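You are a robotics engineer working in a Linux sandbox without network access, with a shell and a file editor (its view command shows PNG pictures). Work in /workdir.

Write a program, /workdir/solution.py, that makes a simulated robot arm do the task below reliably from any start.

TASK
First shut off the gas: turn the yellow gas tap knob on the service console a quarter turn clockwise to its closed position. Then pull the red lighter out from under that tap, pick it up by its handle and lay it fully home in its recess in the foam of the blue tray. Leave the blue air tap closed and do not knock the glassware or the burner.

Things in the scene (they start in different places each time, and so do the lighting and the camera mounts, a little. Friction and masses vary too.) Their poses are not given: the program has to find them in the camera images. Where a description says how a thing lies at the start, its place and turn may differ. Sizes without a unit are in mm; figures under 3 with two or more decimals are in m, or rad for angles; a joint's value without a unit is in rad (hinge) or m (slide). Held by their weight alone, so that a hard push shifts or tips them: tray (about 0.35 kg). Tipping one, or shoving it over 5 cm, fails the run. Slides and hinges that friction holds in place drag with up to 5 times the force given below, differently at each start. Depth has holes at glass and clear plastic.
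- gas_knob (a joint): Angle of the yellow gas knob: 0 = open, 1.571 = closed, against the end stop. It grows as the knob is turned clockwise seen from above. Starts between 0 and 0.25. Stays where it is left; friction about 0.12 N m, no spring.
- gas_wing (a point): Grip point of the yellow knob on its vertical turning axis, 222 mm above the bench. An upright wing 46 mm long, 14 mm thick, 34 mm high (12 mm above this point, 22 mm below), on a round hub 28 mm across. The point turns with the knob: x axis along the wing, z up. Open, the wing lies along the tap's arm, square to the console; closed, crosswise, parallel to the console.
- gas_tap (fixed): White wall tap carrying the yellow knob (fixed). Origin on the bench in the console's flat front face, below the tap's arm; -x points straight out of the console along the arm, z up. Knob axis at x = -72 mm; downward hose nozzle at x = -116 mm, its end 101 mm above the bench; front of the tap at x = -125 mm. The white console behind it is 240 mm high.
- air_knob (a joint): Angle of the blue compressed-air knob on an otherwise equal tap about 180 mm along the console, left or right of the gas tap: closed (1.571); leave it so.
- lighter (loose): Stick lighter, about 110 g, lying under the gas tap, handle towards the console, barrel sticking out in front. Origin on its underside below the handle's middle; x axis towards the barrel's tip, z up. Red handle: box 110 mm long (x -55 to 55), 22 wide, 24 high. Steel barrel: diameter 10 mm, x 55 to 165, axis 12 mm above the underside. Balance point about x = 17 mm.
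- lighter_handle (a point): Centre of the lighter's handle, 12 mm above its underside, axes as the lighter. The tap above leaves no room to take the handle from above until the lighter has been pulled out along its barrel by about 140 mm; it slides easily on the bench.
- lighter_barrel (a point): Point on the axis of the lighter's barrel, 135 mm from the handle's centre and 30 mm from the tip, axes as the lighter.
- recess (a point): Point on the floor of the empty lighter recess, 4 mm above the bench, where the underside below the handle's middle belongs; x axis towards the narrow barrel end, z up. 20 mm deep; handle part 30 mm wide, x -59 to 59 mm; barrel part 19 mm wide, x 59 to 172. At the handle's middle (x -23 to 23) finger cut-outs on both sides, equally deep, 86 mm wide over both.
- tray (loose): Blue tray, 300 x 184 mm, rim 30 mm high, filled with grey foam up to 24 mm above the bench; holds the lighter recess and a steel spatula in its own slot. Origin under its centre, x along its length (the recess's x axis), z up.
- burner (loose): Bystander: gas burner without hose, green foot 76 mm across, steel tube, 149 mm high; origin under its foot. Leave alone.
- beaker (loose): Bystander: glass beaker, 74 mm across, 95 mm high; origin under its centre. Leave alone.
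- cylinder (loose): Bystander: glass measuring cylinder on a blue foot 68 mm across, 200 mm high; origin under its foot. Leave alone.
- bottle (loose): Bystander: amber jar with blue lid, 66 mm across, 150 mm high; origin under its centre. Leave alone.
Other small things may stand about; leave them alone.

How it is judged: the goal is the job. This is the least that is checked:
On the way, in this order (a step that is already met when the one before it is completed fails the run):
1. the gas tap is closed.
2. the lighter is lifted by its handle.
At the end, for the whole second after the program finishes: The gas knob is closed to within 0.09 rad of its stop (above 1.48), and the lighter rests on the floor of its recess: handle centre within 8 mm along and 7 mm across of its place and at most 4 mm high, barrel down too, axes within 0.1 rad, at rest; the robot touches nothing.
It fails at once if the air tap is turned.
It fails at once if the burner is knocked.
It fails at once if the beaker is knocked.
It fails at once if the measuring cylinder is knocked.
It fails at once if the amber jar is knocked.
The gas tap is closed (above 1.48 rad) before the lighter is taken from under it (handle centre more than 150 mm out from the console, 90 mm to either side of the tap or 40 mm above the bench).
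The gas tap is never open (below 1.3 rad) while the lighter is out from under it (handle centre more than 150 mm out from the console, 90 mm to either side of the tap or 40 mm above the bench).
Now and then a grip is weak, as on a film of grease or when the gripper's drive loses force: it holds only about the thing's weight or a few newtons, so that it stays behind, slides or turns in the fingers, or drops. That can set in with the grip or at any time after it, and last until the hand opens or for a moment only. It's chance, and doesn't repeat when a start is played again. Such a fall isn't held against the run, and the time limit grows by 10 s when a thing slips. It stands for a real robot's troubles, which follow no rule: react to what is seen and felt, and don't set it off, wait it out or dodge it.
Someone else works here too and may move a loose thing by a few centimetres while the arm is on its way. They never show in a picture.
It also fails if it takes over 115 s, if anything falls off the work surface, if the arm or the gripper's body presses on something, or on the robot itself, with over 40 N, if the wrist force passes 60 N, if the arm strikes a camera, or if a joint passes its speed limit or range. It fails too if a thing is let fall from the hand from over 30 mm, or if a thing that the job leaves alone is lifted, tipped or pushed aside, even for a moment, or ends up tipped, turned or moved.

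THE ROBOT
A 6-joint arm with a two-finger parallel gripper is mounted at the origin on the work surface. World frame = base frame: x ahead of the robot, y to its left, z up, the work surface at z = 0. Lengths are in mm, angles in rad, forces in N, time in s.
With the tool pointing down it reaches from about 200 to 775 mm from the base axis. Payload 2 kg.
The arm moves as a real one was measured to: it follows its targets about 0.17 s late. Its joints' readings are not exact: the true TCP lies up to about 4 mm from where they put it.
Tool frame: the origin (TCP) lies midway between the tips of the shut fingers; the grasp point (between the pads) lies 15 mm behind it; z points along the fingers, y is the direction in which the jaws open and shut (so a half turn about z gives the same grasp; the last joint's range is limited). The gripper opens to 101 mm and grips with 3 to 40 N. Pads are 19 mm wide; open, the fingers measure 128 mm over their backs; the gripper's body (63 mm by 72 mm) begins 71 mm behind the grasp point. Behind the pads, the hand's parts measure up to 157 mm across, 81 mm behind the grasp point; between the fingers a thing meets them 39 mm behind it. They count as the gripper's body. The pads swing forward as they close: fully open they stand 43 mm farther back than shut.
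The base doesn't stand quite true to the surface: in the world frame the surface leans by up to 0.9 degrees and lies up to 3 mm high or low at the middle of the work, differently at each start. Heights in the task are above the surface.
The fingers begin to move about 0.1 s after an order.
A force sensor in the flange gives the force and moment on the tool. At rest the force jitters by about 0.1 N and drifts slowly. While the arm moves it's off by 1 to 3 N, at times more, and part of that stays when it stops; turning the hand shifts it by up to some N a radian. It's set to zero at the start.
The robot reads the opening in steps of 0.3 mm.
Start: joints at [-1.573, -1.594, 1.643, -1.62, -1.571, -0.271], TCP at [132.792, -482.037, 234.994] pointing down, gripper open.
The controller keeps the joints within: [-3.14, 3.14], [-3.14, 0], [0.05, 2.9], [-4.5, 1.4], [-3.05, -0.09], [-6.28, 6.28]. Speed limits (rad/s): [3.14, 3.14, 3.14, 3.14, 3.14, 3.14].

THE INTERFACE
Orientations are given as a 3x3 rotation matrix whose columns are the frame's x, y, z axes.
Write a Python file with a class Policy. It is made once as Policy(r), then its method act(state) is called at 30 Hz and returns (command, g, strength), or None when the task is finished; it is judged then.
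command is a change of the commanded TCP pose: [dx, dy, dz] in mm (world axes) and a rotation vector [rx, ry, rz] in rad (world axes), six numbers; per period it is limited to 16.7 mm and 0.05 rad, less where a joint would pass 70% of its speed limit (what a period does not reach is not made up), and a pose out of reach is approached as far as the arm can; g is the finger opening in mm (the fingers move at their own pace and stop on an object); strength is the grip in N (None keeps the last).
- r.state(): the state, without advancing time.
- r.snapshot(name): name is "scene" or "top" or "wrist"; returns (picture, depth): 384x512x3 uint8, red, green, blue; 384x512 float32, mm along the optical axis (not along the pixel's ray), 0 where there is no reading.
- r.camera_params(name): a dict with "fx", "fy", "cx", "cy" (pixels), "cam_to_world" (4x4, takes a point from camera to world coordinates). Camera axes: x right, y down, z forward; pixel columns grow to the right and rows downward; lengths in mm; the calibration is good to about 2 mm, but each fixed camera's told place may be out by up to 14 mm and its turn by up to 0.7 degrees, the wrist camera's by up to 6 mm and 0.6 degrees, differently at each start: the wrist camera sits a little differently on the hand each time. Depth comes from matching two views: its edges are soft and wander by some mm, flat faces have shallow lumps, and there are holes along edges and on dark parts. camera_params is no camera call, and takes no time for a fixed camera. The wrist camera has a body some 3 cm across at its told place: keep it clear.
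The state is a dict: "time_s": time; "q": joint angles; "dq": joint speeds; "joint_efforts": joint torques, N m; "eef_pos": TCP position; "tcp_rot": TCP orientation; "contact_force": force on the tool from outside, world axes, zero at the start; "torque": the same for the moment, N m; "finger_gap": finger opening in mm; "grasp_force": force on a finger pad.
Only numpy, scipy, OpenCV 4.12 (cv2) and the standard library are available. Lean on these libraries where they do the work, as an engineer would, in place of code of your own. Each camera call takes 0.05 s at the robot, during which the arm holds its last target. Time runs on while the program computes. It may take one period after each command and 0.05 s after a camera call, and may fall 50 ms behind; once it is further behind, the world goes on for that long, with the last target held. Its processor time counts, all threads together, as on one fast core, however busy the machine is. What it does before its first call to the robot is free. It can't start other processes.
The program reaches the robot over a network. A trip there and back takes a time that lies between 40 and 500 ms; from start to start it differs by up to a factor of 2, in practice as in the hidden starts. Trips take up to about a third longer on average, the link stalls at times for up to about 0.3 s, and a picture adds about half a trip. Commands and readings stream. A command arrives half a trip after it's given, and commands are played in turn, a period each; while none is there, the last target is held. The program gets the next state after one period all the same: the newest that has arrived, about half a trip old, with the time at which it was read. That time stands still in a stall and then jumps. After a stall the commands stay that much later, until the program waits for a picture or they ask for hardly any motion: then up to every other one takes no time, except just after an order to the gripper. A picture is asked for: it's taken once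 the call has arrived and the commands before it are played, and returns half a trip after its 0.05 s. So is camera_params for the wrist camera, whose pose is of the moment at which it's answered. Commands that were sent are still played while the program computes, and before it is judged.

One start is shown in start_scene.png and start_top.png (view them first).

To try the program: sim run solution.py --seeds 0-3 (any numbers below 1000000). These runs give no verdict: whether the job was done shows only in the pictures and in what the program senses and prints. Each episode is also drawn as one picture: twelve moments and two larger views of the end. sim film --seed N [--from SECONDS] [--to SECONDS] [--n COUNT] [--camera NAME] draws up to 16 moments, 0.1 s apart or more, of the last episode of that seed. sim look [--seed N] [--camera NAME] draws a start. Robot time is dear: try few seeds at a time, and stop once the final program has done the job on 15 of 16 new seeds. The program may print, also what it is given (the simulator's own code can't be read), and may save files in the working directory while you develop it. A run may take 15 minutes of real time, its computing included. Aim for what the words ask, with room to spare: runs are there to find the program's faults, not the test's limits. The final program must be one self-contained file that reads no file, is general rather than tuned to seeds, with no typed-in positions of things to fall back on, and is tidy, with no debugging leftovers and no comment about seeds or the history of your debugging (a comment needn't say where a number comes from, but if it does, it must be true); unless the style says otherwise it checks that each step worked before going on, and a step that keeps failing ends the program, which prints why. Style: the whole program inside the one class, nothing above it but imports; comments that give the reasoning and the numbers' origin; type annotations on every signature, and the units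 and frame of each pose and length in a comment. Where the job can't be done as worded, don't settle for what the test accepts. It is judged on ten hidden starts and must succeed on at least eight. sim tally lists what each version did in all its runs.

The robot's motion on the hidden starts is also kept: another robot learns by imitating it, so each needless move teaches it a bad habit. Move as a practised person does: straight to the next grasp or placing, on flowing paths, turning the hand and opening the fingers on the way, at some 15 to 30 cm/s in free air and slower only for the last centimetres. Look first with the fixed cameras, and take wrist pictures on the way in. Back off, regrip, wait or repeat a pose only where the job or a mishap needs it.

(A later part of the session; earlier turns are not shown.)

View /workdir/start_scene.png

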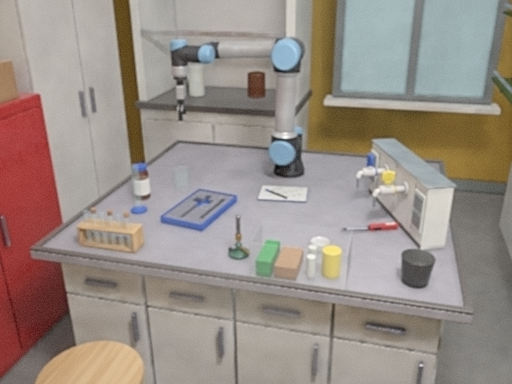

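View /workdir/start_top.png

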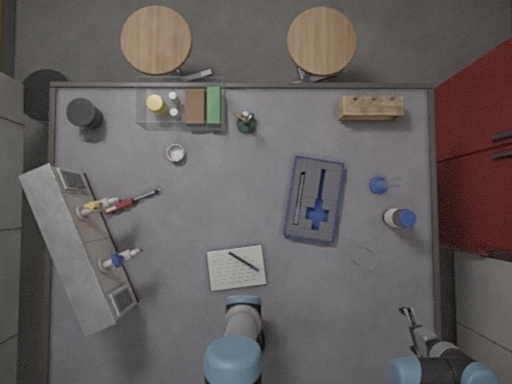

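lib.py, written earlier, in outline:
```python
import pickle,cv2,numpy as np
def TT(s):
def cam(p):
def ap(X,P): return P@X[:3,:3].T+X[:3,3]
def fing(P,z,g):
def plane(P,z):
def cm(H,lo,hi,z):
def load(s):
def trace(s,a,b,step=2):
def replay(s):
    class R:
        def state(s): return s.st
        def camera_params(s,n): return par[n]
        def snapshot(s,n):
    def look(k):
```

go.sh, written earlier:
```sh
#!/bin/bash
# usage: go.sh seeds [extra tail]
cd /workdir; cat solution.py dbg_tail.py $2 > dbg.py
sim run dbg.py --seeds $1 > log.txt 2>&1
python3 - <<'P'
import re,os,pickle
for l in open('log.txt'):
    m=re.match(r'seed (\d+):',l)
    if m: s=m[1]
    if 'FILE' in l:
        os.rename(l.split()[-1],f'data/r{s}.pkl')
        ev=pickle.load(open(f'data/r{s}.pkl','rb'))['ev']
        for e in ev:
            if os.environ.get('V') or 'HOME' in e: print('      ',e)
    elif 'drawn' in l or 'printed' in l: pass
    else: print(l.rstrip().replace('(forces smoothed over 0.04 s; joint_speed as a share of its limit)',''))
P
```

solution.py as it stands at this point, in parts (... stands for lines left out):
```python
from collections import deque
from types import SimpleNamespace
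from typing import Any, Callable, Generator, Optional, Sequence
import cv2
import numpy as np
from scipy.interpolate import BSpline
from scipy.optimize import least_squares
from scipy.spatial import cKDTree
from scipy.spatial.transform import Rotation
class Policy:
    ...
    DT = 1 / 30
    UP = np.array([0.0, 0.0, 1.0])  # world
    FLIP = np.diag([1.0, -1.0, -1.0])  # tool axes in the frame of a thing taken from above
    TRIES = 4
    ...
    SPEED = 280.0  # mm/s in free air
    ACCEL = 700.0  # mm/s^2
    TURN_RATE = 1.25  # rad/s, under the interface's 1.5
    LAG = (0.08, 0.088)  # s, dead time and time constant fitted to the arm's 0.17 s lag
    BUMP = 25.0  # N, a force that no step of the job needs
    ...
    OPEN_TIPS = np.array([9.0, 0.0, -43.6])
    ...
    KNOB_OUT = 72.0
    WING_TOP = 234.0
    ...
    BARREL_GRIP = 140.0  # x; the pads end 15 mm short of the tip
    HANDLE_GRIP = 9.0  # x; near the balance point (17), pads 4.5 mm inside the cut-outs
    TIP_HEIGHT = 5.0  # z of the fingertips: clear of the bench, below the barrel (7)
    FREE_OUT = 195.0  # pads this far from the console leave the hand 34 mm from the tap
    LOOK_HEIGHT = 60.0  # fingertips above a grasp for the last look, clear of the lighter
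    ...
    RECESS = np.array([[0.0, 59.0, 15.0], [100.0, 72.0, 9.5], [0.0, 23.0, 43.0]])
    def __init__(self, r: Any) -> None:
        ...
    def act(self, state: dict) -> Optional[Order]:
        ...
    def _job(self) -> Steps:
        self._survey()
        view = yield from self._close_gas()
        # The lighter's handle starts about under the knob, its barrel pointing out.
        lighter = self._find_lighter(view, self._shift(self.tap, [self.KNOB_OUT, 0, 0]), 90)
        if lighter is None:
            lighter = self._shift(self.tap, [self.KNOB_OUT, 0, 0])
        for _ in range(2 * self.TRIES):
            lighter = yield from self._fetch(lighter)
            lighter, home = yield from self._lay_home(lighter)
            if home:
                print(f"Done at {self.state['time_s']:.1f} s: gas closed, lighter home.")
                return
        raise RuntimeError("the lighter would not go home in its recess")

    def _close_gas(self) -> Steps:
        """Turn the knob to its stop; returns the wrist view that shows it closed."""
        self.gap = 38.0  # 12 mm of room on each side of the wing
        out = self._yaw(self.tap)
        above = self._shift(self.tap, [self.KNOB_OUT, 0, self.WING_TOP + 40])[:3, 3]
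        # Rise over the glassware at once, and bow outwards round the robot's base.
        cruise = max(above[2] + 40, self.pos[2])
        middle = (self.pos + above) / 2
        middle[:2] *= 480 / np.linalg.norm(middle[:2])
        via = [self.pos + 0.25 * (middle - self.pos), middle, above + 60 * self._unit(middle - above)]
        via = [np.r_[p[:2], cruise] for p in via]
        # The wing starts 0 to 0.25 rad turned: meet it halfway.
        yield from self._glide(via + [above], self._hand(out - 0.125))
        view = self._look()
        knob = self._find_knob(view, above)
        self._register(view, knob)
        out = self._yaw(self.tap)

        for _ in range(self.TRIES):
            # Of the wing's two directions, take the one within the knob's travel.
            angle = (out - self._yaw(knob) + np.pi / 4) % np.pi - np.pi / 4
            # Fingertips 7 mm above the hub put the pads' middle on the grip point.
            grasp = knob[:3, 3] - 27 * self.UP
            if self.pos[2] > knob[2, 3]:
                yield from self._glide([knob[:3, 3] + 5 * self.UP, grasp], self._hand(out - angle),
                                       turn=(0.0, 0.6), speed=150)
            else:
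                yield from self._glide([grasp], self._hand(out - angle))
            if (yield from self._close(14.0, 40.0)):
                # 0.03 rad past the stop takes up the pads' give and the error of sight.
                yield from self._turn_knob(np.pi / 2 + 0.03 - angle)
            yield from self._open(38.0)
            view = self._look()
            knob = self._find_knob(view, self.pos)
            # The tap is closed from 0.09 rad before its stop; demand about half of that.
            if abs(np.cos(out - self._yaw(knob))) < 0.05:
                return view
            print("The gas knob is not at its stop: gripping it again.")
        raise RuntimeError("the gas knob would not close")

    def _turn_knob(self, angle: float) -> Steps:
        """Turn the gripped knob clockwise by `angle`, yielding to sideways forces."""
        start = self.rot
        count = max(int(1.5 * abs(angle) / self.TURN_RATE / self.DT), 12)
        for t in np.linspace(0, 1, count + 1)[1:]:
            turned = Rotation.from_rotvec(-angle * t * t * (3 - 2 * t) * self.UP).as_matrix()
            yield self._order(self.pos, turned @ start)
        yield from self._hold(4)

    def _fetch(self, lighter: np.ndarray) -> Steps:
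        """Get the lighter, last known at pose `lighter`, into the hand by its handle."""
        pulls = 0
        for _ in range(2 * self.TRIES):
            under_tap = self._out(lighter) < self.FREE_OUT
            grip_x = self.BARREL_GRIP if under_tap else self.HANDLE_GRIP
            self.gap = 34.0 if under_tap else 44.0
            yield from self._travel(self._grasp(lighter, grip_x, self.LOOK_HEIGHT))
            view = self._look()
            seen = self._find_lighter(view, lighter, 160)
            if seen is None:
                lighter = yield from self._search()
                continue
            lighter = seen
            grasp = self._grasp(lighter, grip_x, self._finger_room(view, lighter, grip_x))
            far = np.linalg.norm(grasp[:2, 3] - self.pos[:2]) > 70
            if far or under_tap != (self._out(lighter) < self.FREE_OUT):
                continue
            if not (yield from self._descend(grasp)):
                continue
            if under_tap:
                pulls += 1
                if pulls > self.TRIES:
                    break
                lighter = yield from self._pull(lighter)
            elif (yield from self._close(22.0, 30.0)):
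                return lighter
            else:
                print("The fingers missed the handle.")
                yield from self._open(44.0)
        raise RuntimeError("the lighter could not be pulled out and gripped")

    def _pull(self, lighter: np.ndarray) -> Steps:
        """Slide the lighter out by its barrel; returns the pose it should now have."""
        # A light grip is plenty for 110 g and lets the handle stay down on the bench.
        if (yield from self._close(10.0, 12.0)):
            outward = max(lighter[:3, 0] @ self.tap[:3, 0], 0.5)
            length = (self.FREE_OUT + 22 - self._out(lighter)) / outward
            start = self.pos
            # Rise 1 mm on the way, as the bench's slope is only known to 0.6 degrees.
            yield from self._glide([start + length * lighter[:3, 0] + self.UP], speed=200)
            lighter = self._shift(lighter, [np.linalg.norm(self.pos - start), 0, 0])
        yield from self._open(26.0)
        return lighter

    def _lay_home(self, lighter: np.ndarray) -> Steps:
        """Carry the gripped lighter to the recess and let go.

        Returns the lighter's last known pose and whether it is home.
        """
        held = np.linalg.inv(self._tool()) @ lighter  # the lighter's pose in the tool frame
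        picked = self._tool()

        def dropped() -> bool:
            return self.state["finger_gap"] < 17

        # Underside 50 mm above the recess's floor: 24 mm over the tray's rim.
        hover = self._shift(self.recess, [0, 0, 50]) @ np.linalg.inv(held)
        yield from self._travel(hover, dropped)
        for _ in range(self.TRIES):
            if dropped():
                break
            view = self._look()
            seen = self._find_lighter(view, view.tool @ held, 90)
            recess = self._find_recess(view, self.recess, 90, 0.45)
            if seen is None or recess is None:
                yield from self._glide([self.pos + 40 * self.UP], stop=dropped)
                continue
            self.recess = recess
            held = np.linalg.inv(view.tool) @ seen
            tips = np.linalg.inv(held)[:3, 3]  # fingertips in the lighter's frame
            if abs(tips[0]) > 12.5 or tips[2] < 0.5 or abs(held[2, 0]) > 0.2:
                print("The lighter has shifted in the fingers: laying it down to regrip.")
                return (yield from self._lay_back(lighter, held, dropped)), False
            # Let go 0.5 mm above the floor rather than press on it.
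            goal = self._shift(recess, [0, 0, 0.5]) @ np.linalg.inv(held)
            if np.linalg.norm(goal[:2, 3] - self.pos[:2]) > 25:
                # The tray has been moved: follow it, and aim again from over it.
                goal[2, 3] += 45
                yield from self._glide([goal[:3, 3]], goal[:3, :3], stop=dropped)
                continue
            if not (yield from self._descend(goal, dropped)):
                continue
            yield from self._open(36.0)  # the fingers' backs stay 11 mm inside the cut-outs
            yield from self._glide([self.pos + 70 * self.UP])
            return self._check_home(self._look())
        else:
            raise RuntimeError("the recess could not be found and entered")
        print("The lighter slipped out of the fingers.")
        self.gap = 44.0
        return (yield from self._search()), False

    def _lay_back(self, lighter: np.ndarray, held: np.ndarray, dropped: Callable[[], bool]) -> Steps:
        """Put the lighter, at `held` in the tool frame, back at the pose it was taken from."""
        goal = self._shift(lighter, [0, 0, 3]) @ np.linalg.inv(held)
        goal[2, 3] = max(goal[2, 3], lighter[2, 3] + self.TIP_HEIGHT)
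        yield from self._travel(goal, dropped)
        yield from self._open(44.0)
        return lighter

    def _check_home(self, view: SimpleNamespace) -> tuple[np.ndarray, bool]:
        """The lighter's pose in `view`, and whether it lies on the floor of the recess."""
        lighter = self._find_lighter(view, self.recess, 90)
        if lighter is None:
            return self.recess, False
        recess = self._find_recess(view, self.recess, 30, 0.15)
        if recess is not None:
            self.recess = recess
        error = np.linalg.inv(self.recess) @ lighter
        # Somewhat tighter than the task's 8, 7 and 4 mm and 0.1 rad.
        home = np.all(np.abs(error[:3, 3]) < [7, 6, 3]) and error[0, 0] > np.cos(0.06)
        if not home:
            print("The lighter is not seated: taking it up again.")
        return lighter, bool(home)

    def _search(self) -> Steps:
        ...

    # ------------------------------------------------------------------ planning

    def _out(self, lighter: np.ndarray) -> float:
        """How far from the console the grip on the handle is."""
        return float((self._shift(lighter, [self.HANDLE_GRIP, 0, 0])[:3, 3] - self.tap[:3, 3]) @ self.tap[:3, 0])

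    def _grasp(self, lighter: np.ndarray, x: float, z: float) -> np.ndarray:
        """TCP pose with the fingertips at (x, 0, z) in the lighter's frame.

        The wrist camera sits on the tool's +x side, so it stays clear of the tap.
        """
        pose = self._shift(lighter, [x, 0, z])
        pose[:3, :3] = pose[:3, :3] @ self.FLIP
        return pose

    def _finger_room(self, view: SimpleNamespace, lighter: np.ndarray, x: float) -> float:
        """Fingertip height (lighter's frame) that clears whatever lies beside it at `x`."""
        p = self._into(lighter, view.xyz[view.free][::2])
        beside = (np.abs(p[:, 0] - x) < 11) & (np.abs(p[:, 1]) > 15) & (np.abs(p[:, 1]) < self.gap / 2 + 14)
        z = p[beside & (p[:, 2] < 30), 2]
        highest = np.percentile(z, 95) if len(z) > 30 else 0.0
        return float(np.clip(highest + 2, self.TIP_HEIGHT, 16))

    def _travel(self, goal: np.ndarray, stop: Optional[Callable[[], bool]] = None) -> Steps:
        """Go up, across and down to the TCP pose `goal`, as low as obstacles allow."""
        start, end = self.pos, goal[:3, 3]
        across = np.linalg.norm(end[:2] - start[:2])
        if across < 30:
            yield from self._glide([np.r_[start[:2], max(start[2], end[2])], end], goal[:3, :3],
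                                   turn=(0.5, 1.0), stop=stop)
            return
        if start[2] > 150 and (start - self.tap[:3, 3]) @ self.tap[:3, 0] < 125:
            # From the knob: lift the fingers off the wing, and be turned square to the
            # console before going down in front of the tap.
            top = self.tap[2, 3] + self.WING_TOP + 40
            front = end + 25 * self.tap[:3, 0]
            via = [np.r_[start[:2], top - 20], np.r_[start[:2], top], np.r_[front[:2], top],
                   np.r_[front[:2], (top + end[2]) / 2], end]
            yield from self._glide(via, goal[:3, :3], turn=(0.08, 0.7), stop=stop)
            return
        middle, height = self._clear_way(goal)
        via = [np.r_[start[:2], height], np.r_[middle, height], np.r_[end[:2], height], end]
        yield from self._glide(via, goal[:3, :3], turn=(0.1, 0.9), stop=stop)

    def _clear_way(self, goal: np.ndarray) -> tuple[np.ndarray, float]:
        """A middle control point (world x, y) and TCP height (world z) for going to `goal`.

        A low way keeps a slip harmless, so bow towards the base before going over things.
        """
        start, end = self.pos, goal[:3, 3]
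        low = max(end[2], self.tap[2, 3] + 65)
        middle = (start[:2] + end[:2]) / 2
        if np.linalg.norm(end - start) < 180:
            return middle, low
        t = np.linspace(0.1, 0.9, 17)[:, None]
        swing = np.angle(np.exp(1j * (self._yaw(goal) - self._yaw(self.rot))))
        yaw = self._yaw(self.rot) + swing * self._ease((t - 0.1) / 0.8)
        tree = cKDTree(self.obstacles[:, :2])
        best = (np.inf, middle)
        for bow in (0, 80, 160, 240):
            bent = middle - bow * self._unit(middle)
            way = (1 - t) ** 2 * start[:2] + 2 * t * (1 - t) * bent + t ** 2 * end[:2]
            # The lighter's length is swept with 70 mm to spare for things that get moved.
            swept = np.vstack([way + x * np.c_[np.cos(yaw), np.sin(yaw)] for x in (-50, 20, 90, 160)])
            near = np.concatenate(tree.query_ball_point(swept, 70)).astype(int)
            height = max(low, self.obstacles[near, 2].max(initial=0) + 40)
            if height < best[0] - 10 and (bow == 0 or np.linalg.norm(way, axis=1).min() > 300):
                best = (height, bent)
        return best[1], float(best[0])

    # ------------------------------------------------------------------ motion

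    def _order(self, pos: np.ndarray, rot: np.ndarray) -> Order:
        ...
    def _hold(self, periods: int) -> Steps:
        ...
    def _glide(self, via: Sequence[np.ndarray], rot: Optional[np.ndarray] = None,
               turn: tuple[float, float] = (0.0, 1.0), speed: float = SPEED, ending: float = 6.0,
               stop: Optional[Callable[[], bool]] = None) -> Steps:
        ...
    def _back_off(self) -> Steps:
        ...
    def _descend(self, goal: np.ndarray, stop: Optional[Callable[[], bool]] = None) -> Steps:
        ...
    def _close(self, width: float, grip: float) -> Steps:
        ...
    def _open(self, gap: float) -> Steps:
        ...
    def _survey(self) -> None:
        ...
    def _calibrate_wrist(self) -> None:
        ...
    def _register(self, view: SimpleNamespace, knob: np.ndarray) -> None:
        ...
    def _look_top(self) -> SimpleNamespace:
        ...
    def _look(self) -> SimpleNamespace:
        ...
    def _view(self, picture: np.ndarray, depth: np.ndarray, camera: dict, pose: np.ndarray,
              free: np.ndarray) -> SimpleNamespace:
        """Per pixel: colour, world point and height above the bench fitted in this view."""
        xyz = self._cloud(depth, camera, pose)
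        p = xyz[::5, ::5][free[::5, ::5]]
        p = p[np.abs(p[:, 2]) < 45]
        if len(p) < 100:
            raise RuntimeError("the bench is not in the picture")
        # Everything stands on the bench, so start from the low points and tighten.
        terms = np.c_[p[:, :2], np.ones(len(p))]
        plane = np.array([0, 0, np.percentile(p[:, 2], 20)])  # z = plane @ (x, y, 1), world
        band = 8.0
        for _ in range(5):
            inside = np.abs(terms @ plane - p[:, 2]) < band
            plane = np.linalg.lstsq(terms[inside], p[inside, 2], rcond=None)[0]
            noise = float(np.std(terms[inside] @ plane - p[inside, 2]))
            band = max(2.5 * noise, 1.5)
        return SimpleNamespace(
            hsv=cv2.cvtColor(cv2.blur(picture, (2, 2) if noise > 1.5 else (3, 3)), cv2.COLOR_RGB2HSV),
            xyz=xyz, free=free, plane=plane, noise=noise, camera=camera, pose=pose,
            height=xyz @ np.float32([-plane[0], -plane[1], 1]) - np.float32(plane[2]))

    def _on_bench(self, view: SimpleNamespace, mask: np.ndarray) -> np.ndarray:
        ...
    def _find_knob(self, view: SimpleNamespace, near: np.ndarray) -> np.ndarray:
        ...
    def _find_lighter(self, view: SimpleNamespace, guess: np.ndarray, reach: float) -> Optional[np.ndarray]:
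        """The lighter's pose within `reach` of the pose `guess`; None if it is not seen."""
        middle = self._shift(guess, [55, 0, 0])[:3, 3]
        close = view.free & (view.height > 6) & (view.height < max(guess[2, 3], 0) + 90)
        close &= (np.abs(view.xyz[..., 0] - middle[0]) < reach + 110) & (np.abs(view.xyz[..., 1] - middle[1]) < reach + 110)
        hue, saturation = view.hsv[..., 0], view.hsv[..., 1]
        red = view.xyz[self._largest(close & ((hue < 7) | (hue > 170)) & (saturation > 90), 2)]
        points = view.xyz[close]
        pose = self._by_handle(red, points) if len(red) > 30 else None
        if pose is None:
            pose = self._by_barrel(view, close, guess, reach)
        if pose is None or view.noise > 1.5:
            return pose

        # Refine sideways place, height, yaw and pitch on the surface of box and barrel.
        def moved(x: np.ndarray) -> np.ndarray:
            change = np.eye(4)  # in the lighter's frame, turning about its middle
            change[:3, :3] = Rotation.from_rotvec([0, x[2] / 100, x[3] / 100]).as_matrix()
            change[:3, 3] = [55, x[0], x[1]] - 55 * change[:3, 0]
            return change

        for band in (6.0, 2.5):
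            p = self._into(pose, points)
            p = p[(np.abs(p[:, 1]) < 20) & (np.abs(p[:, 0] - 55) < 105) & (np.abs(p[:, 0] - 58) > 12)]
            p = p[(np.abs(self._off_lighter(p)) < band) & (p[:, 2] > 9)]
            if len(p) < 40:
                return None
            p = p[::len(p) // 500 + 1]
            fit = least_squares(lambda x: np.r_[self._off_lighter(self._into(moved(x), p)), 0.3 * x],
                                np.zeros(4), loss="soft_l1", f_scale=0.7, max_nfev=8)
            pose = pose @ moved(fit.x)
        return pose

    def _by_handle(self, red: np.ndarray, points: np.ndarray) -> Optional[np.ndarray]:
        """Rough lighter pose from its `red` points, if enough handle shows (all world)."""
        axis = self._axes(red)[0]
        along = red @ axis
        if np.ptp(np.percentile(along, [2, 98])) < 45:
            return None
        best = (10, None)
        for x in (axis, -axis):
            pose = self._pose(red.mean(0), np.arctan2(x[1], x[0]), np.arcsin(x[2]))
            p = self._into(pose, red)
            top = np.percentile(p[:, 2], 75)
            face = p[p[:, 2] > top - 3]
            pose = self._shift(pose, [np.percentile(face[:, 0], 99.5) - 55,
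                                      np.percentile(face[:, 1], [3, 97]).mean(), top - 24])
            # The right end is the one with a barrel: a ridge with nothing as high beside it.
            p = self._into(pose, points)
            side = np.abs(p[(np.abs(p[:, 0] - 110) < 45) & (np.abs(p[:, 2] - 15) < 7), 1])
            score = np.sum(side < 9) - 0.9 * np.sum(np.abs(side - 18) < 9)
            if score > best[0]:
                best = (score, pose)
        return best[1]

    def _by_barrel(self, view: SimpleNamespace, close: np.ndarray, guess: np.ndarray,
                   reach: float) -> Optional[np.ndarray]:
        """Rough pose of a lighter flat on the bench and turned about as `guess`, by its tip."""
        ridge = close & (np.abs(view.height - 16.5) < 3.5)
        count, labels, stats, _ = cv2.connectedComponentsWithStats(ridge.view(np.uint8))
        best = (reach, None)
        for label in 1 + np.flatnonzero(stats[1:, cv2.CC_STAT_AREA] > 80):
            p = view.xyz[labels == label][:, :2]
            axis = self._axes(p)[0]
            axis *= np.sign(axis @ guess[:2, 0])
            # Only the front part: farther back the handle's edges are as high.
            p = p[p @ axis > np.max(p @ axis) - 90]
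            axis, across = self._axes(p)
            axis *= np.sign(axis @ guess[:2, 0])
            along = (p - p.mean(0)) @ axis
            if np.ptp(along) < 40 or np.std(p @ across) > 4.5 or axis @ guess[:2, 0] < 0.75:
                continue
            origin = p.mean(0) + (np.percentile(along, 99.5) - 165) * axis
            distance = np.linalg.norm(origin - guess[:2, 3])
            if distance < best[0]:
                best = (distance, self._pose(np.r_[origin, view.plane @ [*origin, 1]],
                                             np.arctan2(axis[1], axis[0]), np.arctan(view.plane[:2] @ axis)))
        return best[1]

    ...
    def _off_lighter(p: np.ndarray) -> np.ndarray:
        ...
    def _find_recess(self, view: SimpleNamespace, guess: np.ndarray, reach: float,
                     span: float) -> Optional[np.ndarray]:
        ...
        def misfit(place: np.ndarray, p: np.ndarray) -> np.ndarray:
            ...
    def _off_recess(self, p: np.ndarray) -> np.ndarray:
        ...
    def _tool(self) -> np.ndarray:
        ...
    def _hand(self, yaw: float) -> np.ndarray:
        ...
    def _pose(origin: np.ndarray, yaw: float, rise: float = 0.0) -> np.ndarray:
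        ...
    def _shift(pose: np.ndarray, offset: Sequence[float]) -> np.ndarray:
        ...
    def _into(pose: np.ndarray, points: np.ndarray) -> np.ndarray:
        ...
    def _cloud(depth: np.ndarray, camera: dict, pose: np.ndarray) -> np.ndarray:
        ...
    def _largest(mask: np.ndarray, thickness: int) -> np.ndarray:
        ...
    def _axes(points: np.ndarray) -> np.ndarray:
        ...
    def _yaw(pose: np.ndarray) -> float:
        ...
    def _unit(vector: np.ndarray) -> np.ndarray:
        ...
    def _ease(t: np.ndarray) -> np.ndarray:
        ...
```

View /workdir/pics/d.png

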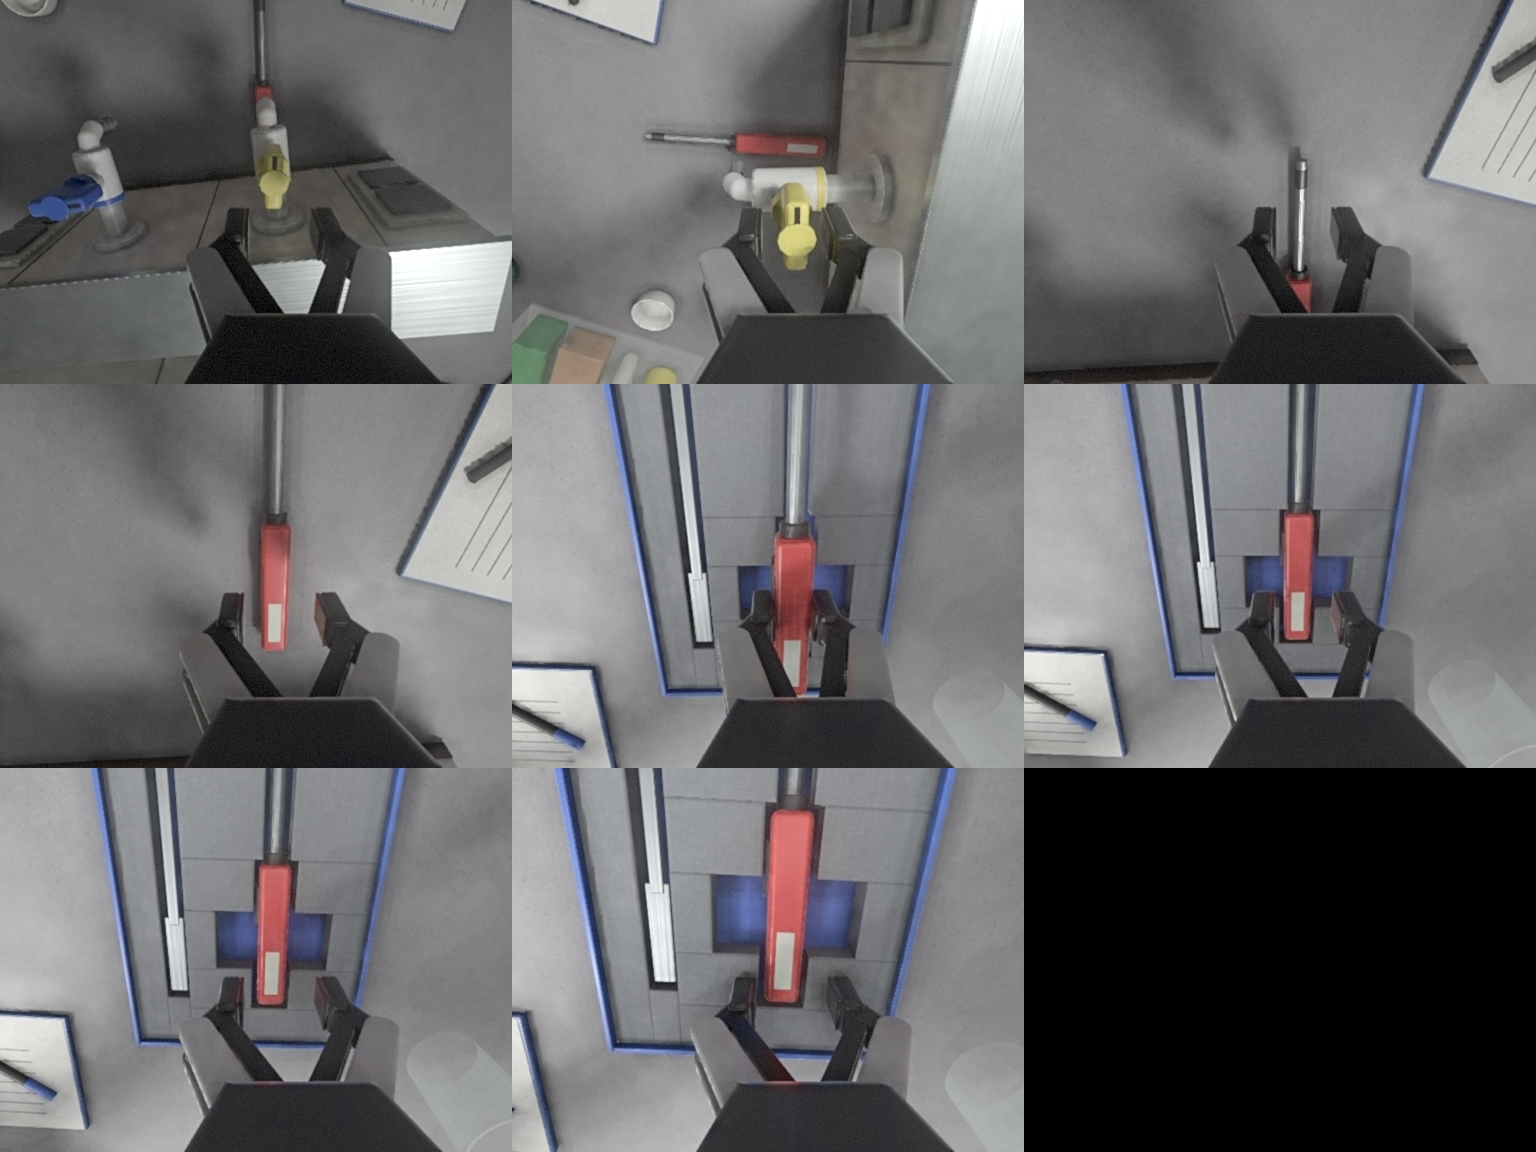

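```bash
cd /workdir; cat > ed.py <<'E'
s=open('solution.py').read()
def rep(a,b):
    global s
    assert s.count(a)==1,(s.count(a),a)
    s=s.replace(a,b)
def between(a,b,new):
    global s
    i=s.index(a);j=s.index(b,i);s=s[:i]+new+s[j:]
def save(): open('solution.py','w').write(s)
E
cat > p1.py <<'E'
from ed import *
between("        # The lighter's handle starts about","        for _ in range(2 * self.TRIES):\n            lighter = yield from self._fetch",'''        # The lighter's handle starts about under the knob, its barrel pointing out.
        lighter = self._shift(self.tap, [self.KNOB_OUT, 0, 0])
        seen = self._find_lighter(view, lighter, 90)
        lighter = lighter if seen is None else seen
        # Other things lying in front of the tap (world), for the pull to steer round.
        low = view.xyz[view.free & (view.height > 5) & (view.height < 90)][::3]
        p = self._into(lighter, low)
        self.clutter = low[(np.abs(p[:, 1]) > 18) | (p[:, 0] > 172)]
''')
between("            if self.pos[2] > knob[2, 3]:","            view = self._look()\n            knob = self._find_knob(view, self.pos)",'''            via = [knob[:3, 3] + 25 * self.UP, knob[:3, 3], grasp] if self.pos[2] > knob[2, 3] else [grasp]
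            arrived = yield from self._glide(via, self._hand(out - angle), turn=(0.0, 0.6), speed=170)
            if arrived and (yield from self._close(14.0, 40.0)):
                # 0.04 rad past the stop takes up the pads' give and the error of sight.
                yield from self._turn_knob(np.pi / 2 + 0.04 - angle)
            # A wing left askew needs room for its 48 mm diagonal.
            yield from self._open(38.0 if self.state["finger_gap"] < 16 else 58.0)
''')
between("    def _turn_knob","    def _lay_home",'''    def _turn_knob(self, angle: float) -> Steps:
        """Turn the gripped knob clockwise by `angle`, unless it prises the fingers apart."""
        start = self.rot
        count = max(int(1.5 * abs(angle) / self.TURN_RATE / self.DT), 12)
        # Five more periods let the lagging arm arrive before the fingers let go.
        for share in self._ease(np.arange(1, count + 6) / count):
            if self.state["finger_gap"] > 18:
                return
            # The knob's axis is fixed, and each mm off it loads the arm with some 12 N.
            # Letting the target trail the measured TCP takes that load off.
            pos = self.pos + 0.2 * np.clip(self.state["eef_pos"] - self.pos, -2, 2)
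            yield self._order(pos, Rotation.from_rotvec(-angle * share * self.UP).as_matrix() @ start)

    def _fetch(self, lighter: np.ndarray) -> Steps:
        """Get the lighter, last known at pose `lighter`, into the hand by its handle.

        Returns the pose at which it was gripped.
        """
        for _ in range(2 * self.TRIES):
            yield from self._travel(self._grasp(lighter, self._ready(lighter)[0], self.LOOK_HEIGHT))
            view = self._look()
            seen = self._find_lighter(view, lighter, 160)
            if seen is None:
                lighter = yield from self._search()
                continue
            lighter = seen
            grasp = self._choose_grasp(view, lighter)
            # A grasp far from the hand was seen poorly: look again from over it.
            if np.linalg.norm(grasp[:2, 3] - self.pos[:2]) > 70 or not (yield from self._descend(grasp)):
                continue
            if self._out(lighter) < self.FREE_OUT:
                lighter = yield from self._pull(lighter)
            elif (yield from self._close(22.0, 22.0)):
                return lighter
            else:
                print("The fingers missed the handle.")
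                yield from self._open(44.0)
        raise RuntimeError("the lighter could not be pulled out and gripped")

    def _pull(self, lighter: np.ndarray) -> Steps:
        """Slide the lighter out by its barrel; returns the pose it should now have."""
        # A light grip is plenty for 110 g and lets the handle stay down on the bench.
        if (yield from self._close(10.0, 12.0)):
            way = self._pull_way(lighter)
            # Rise 1 mm on the way, as the bench's slope is only known to 0.6 degrees.
            if (yield from self._glide([self.pos + lighter[:3, :3] @ way + self.UP], speed=200,
                                       stop=lambda: self.state["finger_gap"] < 5)):
                lighter = self._shift(lighter, way)
            else:
                print("The barrel slipped out of the fingers.")
        yield from self._open(24.0)
        return lighter

''')
rep('''> 25:
                # The tray has been moved: follow it, and aim again from over it.''','''> 60:
                # Too far aside to line up on the way down: aim again from over it.''')
rep('''            yield from self._open(36.0)''','''            yield from self._hold(3)  # the lagging arm arrives before the fingers let go
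            yield from self._open(36.0)''')
rep('''        picked = self._tool()
''','')
between("    def _grasp(","    def _travel",'''    def _ready(self, lighter: np.ndarray) -> tuple[float, ...]:
        """Open the fingers for the barrel or the handle; returns grips (x, lighter's frame)."""
        if self._out(lighter) < self.FREE_OUT:
            self.gap = 34.0
            return self.BARREL_GRIP, self.BARREL_GRIP - 15
        self.gap = 44.0
        return self.HANDLE_GRIP, 0.0, -self.HANDLE_GRIP

    def _grasp(self, lighter: np.ndarray, x: float, z: float) -> np.ndarray:
        """TCP pose with the fingertips at (x, 0, z) in the lighter's frame.

        The wrist camera sits on the tool's +x side, so it faces away from the tap.
        """
        pose = self._shift(lighter, [x, 0, z])
        pose[:3, :3] = pose[:3, :3] @ self.FLIP
        # The taps reach 125 mm out; the hand needs 36 mm more, and the camera 15 mm.
        hand, camera = self._into(self.tap, np.array([pose[:3, 3], (pose @ self.mount)[:3, 3]]))[:, 0]
        if hand < 165 or camera < 145:
            raise RuntimeError("the lighter lies where the hand would hit the taps")
        return pose

    def _choose_grasp(self, view: SimpleNamespace, lighter: np.ndarray) -> np.ndarray:
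        """TCP pose of the first grip at which the fingers clear whatever lies beside it."""
        p = self._into(lighter, view.xyz[view.free][::2])
        for x in self._ready(lighter):
            y = np.abs(p[:, 1])
            z = p[(np.abs(p[:, 0] - x) < 11) & (y > 15) & (y < self.gap / 2 + 14) & (p[:, 2] < 40), 2]
            tips = max(np.percentile(z, 95) + 2 if len(z) > 30 else 0.0, self.TIP_HEIGHT)
            if tips < 15:  # any higher leaves the pads too little to hold
                return self._grasp(lighter, x, tips)
        raise RuntimeError("there is no room for the fingers beside the lighter")

    def _pull_way(self, lighter: np.ndarray) -> np.ndarray:
        """The pull (lighter's frame): along the barrel, slanting only to miss clutter."""
        p = self._into(lighter, self.clutter)
        out = self.tap[:3, 0] @ lighter[:3, :3]
        best = (np.inf, np.zeros(3))
        for slant in (0.0, -0.12, 0.12, -0.25, 0.25, -0.4, 0.4):
            heading = np.array([1.0, slant, 0.0])
            way = heading * (self.FREE_OUT + 22 - self._out(lighter)) / max(heading @ out, 0.5)
            # The fingers' backs sweep 26 mm to each side, the tip 25 mm ahead of the grip.
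            ahead = p[:, 0] - self.BARREL_GRIP
            aside = np.abs(p[:, 1] - slant * np.clip(ahead, 0, way[0]))
            hits = np.sum((ahead > 0) & (((ahead < way[0] + 18) & (aside < 34)) |
                                         ((ahead < way[0] + 35) & (aside < 15))))
            if hits < best[0] - 4:
                best = (hits, way)
        return best[1]

''')
rep("pose = self._by_handle(red, points) if len(red) > 30 else None","pose = self._by_handle(view, red, points, guess) if len(red) > 30 else None")
between("    def _by_handle","    def _by_barrel",'''    def _by_handle(self, view: SimpleNamespace, red: np.ndarray, points: np.ndarray,
                   guess: np.ndarray) -> Optional[np.ndarray]:
        """Rough lighter pose from its `red` points, if enough handle shows (all world)."""
        axis, across, _ = self._axes(red)
        if not 45 < np.ptp(np.percentile(red @ axis, [2, 98])) < 125 or np.std(red @ across) > 12:
            return None
        axis *= np.sign(axis @ guess[:3, 0])
        poses = []
        for x in (axis, -axis):
            pose = self._pose(red.mean(0), np.arctan2(x[1], x[0]), np.arcsin(x[2]))
            p = self._into(pose, red)
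            top = np.percentile(p[:, 2], 75)
            face = p[p[:, 2] > top - 3]
            # The front end is the one the wrist camera always sees.
            poses.append(self._shift(pose, [np.percentile(face[:, 0], 99.5) - 55,
                                            np.percentile(face[:, 1], [3, 97]).mean(), top - 24]))
        # Keep the guessed direction unless the barrel shows at the other end.
        ahead, behind = (self._barrel_score(view, points, pose) for pose in poses)
        return poses[int(behind > max(ahead, 0) + 5)]

    def _barrel_score(self, view: SimpleNamespace, points: np.ndarray, pose: np.ndarray) -> float:
        """Count of world `points` on the barrel of a lighter at `pose`; 0 on a level surface."""
        p = self._into(pose, points)
        y = np.abs(p[(np.abs(p[:, 0] - 110) < 45) & (np.abs(p[:, 2] - 16) < 7), 1])
        y /= 2 if view.coarse else 1  # the top camera blurs it to twice its width
        return float(np.sum(y < 4) - 1.8 * np.sum((y > 6.5) & (y < 9)))

''')
between("            distance = np.linalg.norm(origin","        return best[1]\n\n    @staticmethod\n    def _off_lighter",'''            pose = self._pose(np.r_[origin, view.plane @ [*origin, 1]],
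                              np.arctan2(axis[1], axis[0]), np.arctan(view.plane[:2] @ axis))
            distance = np.linalg.norm(origin - guess[:2, 3])
            if distance < best[0] and self._barrel_score(view, view.xyz[close], pose) > 0.5 * len(p):
                best = (distance, pose)
''')
rep("count, labels, stats, _ = cv2.connectedComponentsWithStats(ridge","_, labels, stats, _ = cv2.connectedComponentsWithStats(ridge")
rep("if pose is None or view.noise > 1.5:","if pose is None or view.coarse:")
rep("(2, 2) if noise > 1.5 else (3, 3)","(2, 2) if coarse else (3, 3)")
rep("        return SimpleNamespace(\n","        coarse = camera is not self.wrist\n        return SimpleNamespace(\n")
rep("noise=noise, camera","noise=noise, coarse=coarse, camera")
save()
E
python3 p1.py; sed -i 's/^    def _check_home/    def _pull_way(s,l): r=super()._pull_way(l);s.say("pull",r.round());return r\n&/' dbg_tail.py
cat > rp.py <<'E'
import sys
from lib import *
D,p,look=replay(sys.argv[1])
for k,g,reach in D['fl']:
    v=look(k);L=p._find_lighter(v,g,reach);print(k,d(L), None if L is None else p._barrel_score(v,v.xyz[v.free],L))
E
python3 rp.py 1;  V=1 ./go.sh 0-3
```

```text
3 ([371.9, 313.5, -0.9], -68.46, 0.41) 459.0
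4 ([369.7, 315.6, -0.7], -68.72, -0.01) 875.0
5 ([420.1, 185.7, -0.9], -68.51, -0.12) 1490.0
6 ([467.4, -225.2, 51.5], 9.17, -0.75) 2120.0
7 ([466.0, -232.1, 2.7], 10.79, -1.43) 1090.6
8 ([466.0, -231.9, 3.0], 10.6, -1.43) 874.4
9 ([467.0, -231.8, 1.5], 12.26, -1.51) 163.79999999999998
seed 0: ran (23.94 s, 0.06 s of it while the program computed)
  peaks : {'wrist_N': 13.81, 'joint_speed': 0.62}
       0.00 recess ([381.7, -237.3, 10.1], -19.7, -0.5)
       5.26 knob ([403.7, 415.7, 239.7], 66.3, 0.0) tap ([427.5, 490.4, 11.8], -101.6, -0.0)
       6.03 close
       6.59 closed True 12.9
       9.01 knob ([402.2, 417.1, 239.5], 169.1, 0.0) tap ([417.1, 486.4, 5.7], -100.8, -0.0)
       9.01 lighter ([397.9, 411.3, 4.6], -96.3, 0.5) tool ([2.5, -6.5, 208.8], -96.8, -0.5)
       12.09 lighter ([396.1, 415.5, 2.9], -96.0, 0.1) tool ([-145.8, 2.2, 69.4], -0.3, 0.3)
       12.89 close
       13.45 closed True 9.0
       13.45 pull [135.   0.   0.]
       14.72 way [0. 0.] 71
       16.27 lighter ([383.7, 283.2, 3.0], -96.0, -0.2) tool ([-16.4, -1.5, 64.1], 0.0, 0.3)
       17.03 close
       17.64 closed True 21.4
       17.64 way [0. 0.] 71
       20.47 lighter ([371.3, -233.9, 57.5], -20.2, -0.6) tool ([-9.7, -0.7, 5.4], 0.5, 0.1)
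       20.47 recess ([377.1, -239.0, 2.9], -18.7, -0.7)
       22.56 lighter ([375.8, -238.8, 2.2], -17.8, -0.7) tool ([-10.3, -0.5, 69.5], -0.3, 0.1)
       22.56 recess ([376.7, -239.3, 2.3], -18.7, -0.8)
       22.56 HOME True ([-1.0, 0.2, -0.1], 0.9, 0.1)
    Done at 22.6 s: gas closed, lighter home.
seed 1: ran (23.95 s, 0.06 s of it while the program computed)
  peaks : {'wrist_N': 11.42, 'joint_speed': 0.55}
       0.00 recess ([462.3, -214.9, -9.7], 9.6, -0.7)
       5.17 knob ([369.5, 310.8, 234.8], 109.6, 0.0) tap ([330.5, 391.6, -6.4], -63.2, -0.0)
       5.93 close
       6.57 closed True 12.9
       9.19 knob ([368.3, 311.4, 234.7], -152.5, -0.0) tap ([336.5, 374.8, 0.8], -62.7, -0.0)
       9.19 lighter ([371.8, 313.7, -0.7], -68.4, 0.3) tool ([-4.7, 0.9, 209.0], -86.6, -0.3)
       12.16 lighter ([369.3, 315.5, -1.0], -68.5, 0.1) tool ([-144.4, 1.9, 67.9], 0.1, 0.2)
       12.92 close
       13.55 closed True 9.0
       13.55 pull [141.   0.   0.]
       14.86 way [0. 0.] 66
       16.49 lighter ([420.6, 186.0, -0.9], -68.5, -0.0) tool ([-16.3, -0.3, 63.6], 0.1, 0.1)
       17.26 close
       17.86 closed True 21.4
       17.86 way [0. 0.] 66
       20.44 lighter ([467.7, -225.3, 51.7], 9.4, -0.9) tool ([-9.4, -0.6, 5.3], 0.2, 0.1)
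       20.44 recess ([467.2, -231.6, 3.6], 10.1, -1.3)
       22.53 lighter ([465.9, -231.9, 2.3], 10.7, -1.5) tool ([-9.3, -0.4, 70.0], -0.3, 0.3)
       22.53 recess ([466.6, -231.7, 2.5], 10.1, -1.4)
       22.53 HOME True ([-0.7, -0.1, -0.2], 0.5, -0.1)
    Done at 22.5 s: gas closed, lighter home.
seed 2: ran (23.85 s, 0.05 s of it while the program computed)
  peaks : {'wrist_N': 8.45, 'joint_speed': 0.52}; upsets: ['tray was moved 19 mm at 19.2 s']
       0.00 recess ([610.0, -159.2, 10.9], -5.1, 0.2)
       5.08 knob ([405.6, 355.9, 236.7], 80.4, 0.0) tap ([418.5, 433.3, 13.7], -91.3, -0.0)
       5.88 close
       6.44 closed True 12.9
       8.97 knob ([405.5, 357.2, 236.2], 178.2, 0.0) tap ([407.2, 427.9, 2.7], -91.2, -0.0)
       8.97 lighter ([410.0, 359.8, 1.5], -85.4, -0.5) tool ([-4.9, 3.3, 208.8], -98.1, 0.5)
       12.00 lighter ([408.1, 360.1, 0.1], -85.5, -0.0) tool ([-142.1, 1.7, 69.1], 0.1, -0.5)
       12.77 close
       13.33 closed True 9.0
       13.33 pull [141.   0.   0.]
       14.63 way [0. 0.] 68
       16.18 lighter ([418.6, 220.9, -0.4], -85.7, -0.2) tool ([-15.8, 0.5, 64.3], 0.3, 0.1)
       16.96 close
       17.52 closed True 21.4
       17.52 way [0. 0.] 68
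       20.27 lighter ([595.0, -159.4, 53.6], -5.6, 0.1) tool ([-10.0, 0.0, 5.5], 0.5, 0.1)
       20.27 recess ([615.1, -173.6, 1.2], -6.7, -0.2)
       22.47 lighter ([613.9, -175.1, 0.3], -6.0, -0.4) tool ([-10.8, 1.7, 69.8], -0.2, 0.2)
       22.47 recess ([614.9, -173.6, 0.5], -6.5, -0.3)
       22.47 HOME True ([-0.9, -1.7, -0.2], 0.4, -0.1)
    Done at 22.5 s: gas closed, lighter home.
seed 3: ran (23.92 s, 0.05 s of it while the program computed)
  peaks : {'wrist_N': 9.0, 'joint_speed': 0.54}; upsets: ['tray was moved 25 mm at 14.4 s']
       0.00 recess ([519.1, -264.6, 14.1], -19.8, 0.7)
       5.01 knob ([466.1, 259.1, 230.4], 90.8, 0.0) tap ([454.1, 319.8, 8.1], -78.4, -0.0)
       5.81 close
       6.44 closed True 12.9
       9.04 knob ([465.1, 260.3, 230.5], -168.4, -0.0) tap ([451.2, 329.6, -3.6], -78.1, -0.0)
       9.04 lighter ([465.4, 257.3, -4.8], -82.1, 0.6) tool ([0.0, -2.5, 208.8], -88.3, -0.6)
       12.03 lighter ([462.9, 259.7, -5.8], -81.6, 0.6) tool ([-144.5, 2.3, 68.7], -0.5, 0.0)
       12.80 close
       13.43 closed True 9.0
       13.43 pull [137.   0.   0.]
       14.70 way [0. 0.] 61
       16.34 lighter ([483.1, 125.7, -5.0], -81.7, 0.0) tool ([-16.9, -0.4, 63.7], 0.1, 0.5)
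       17.12 close
       17.75 closed True 21.4
       17.75 way [0. 0.] 61
       20.18 lighter ([514.9, -245.8, 53.9], -20.6, 0.5) tool ([-9.5, -1.4, 5.2], 0.7, 0.2)
       20.18 recess ([504.6, -235.3, -1.4], -20.0, 0.2)
       22.50 lighter ([503.0, -236.8, -2.4], -18.7, 0.1) tool ([-11.0, 0.5, 69.5], -0.5, 0.3)
       22.50 recess ([503.8, -235.7, -2.2], -20.0, 0.2)
       22.50 HOME True ([-0.4, -1.3, -0.1], 1.2, -0.1)
    Done at 22.5 s: gas closed, lighter home.
4 run
```

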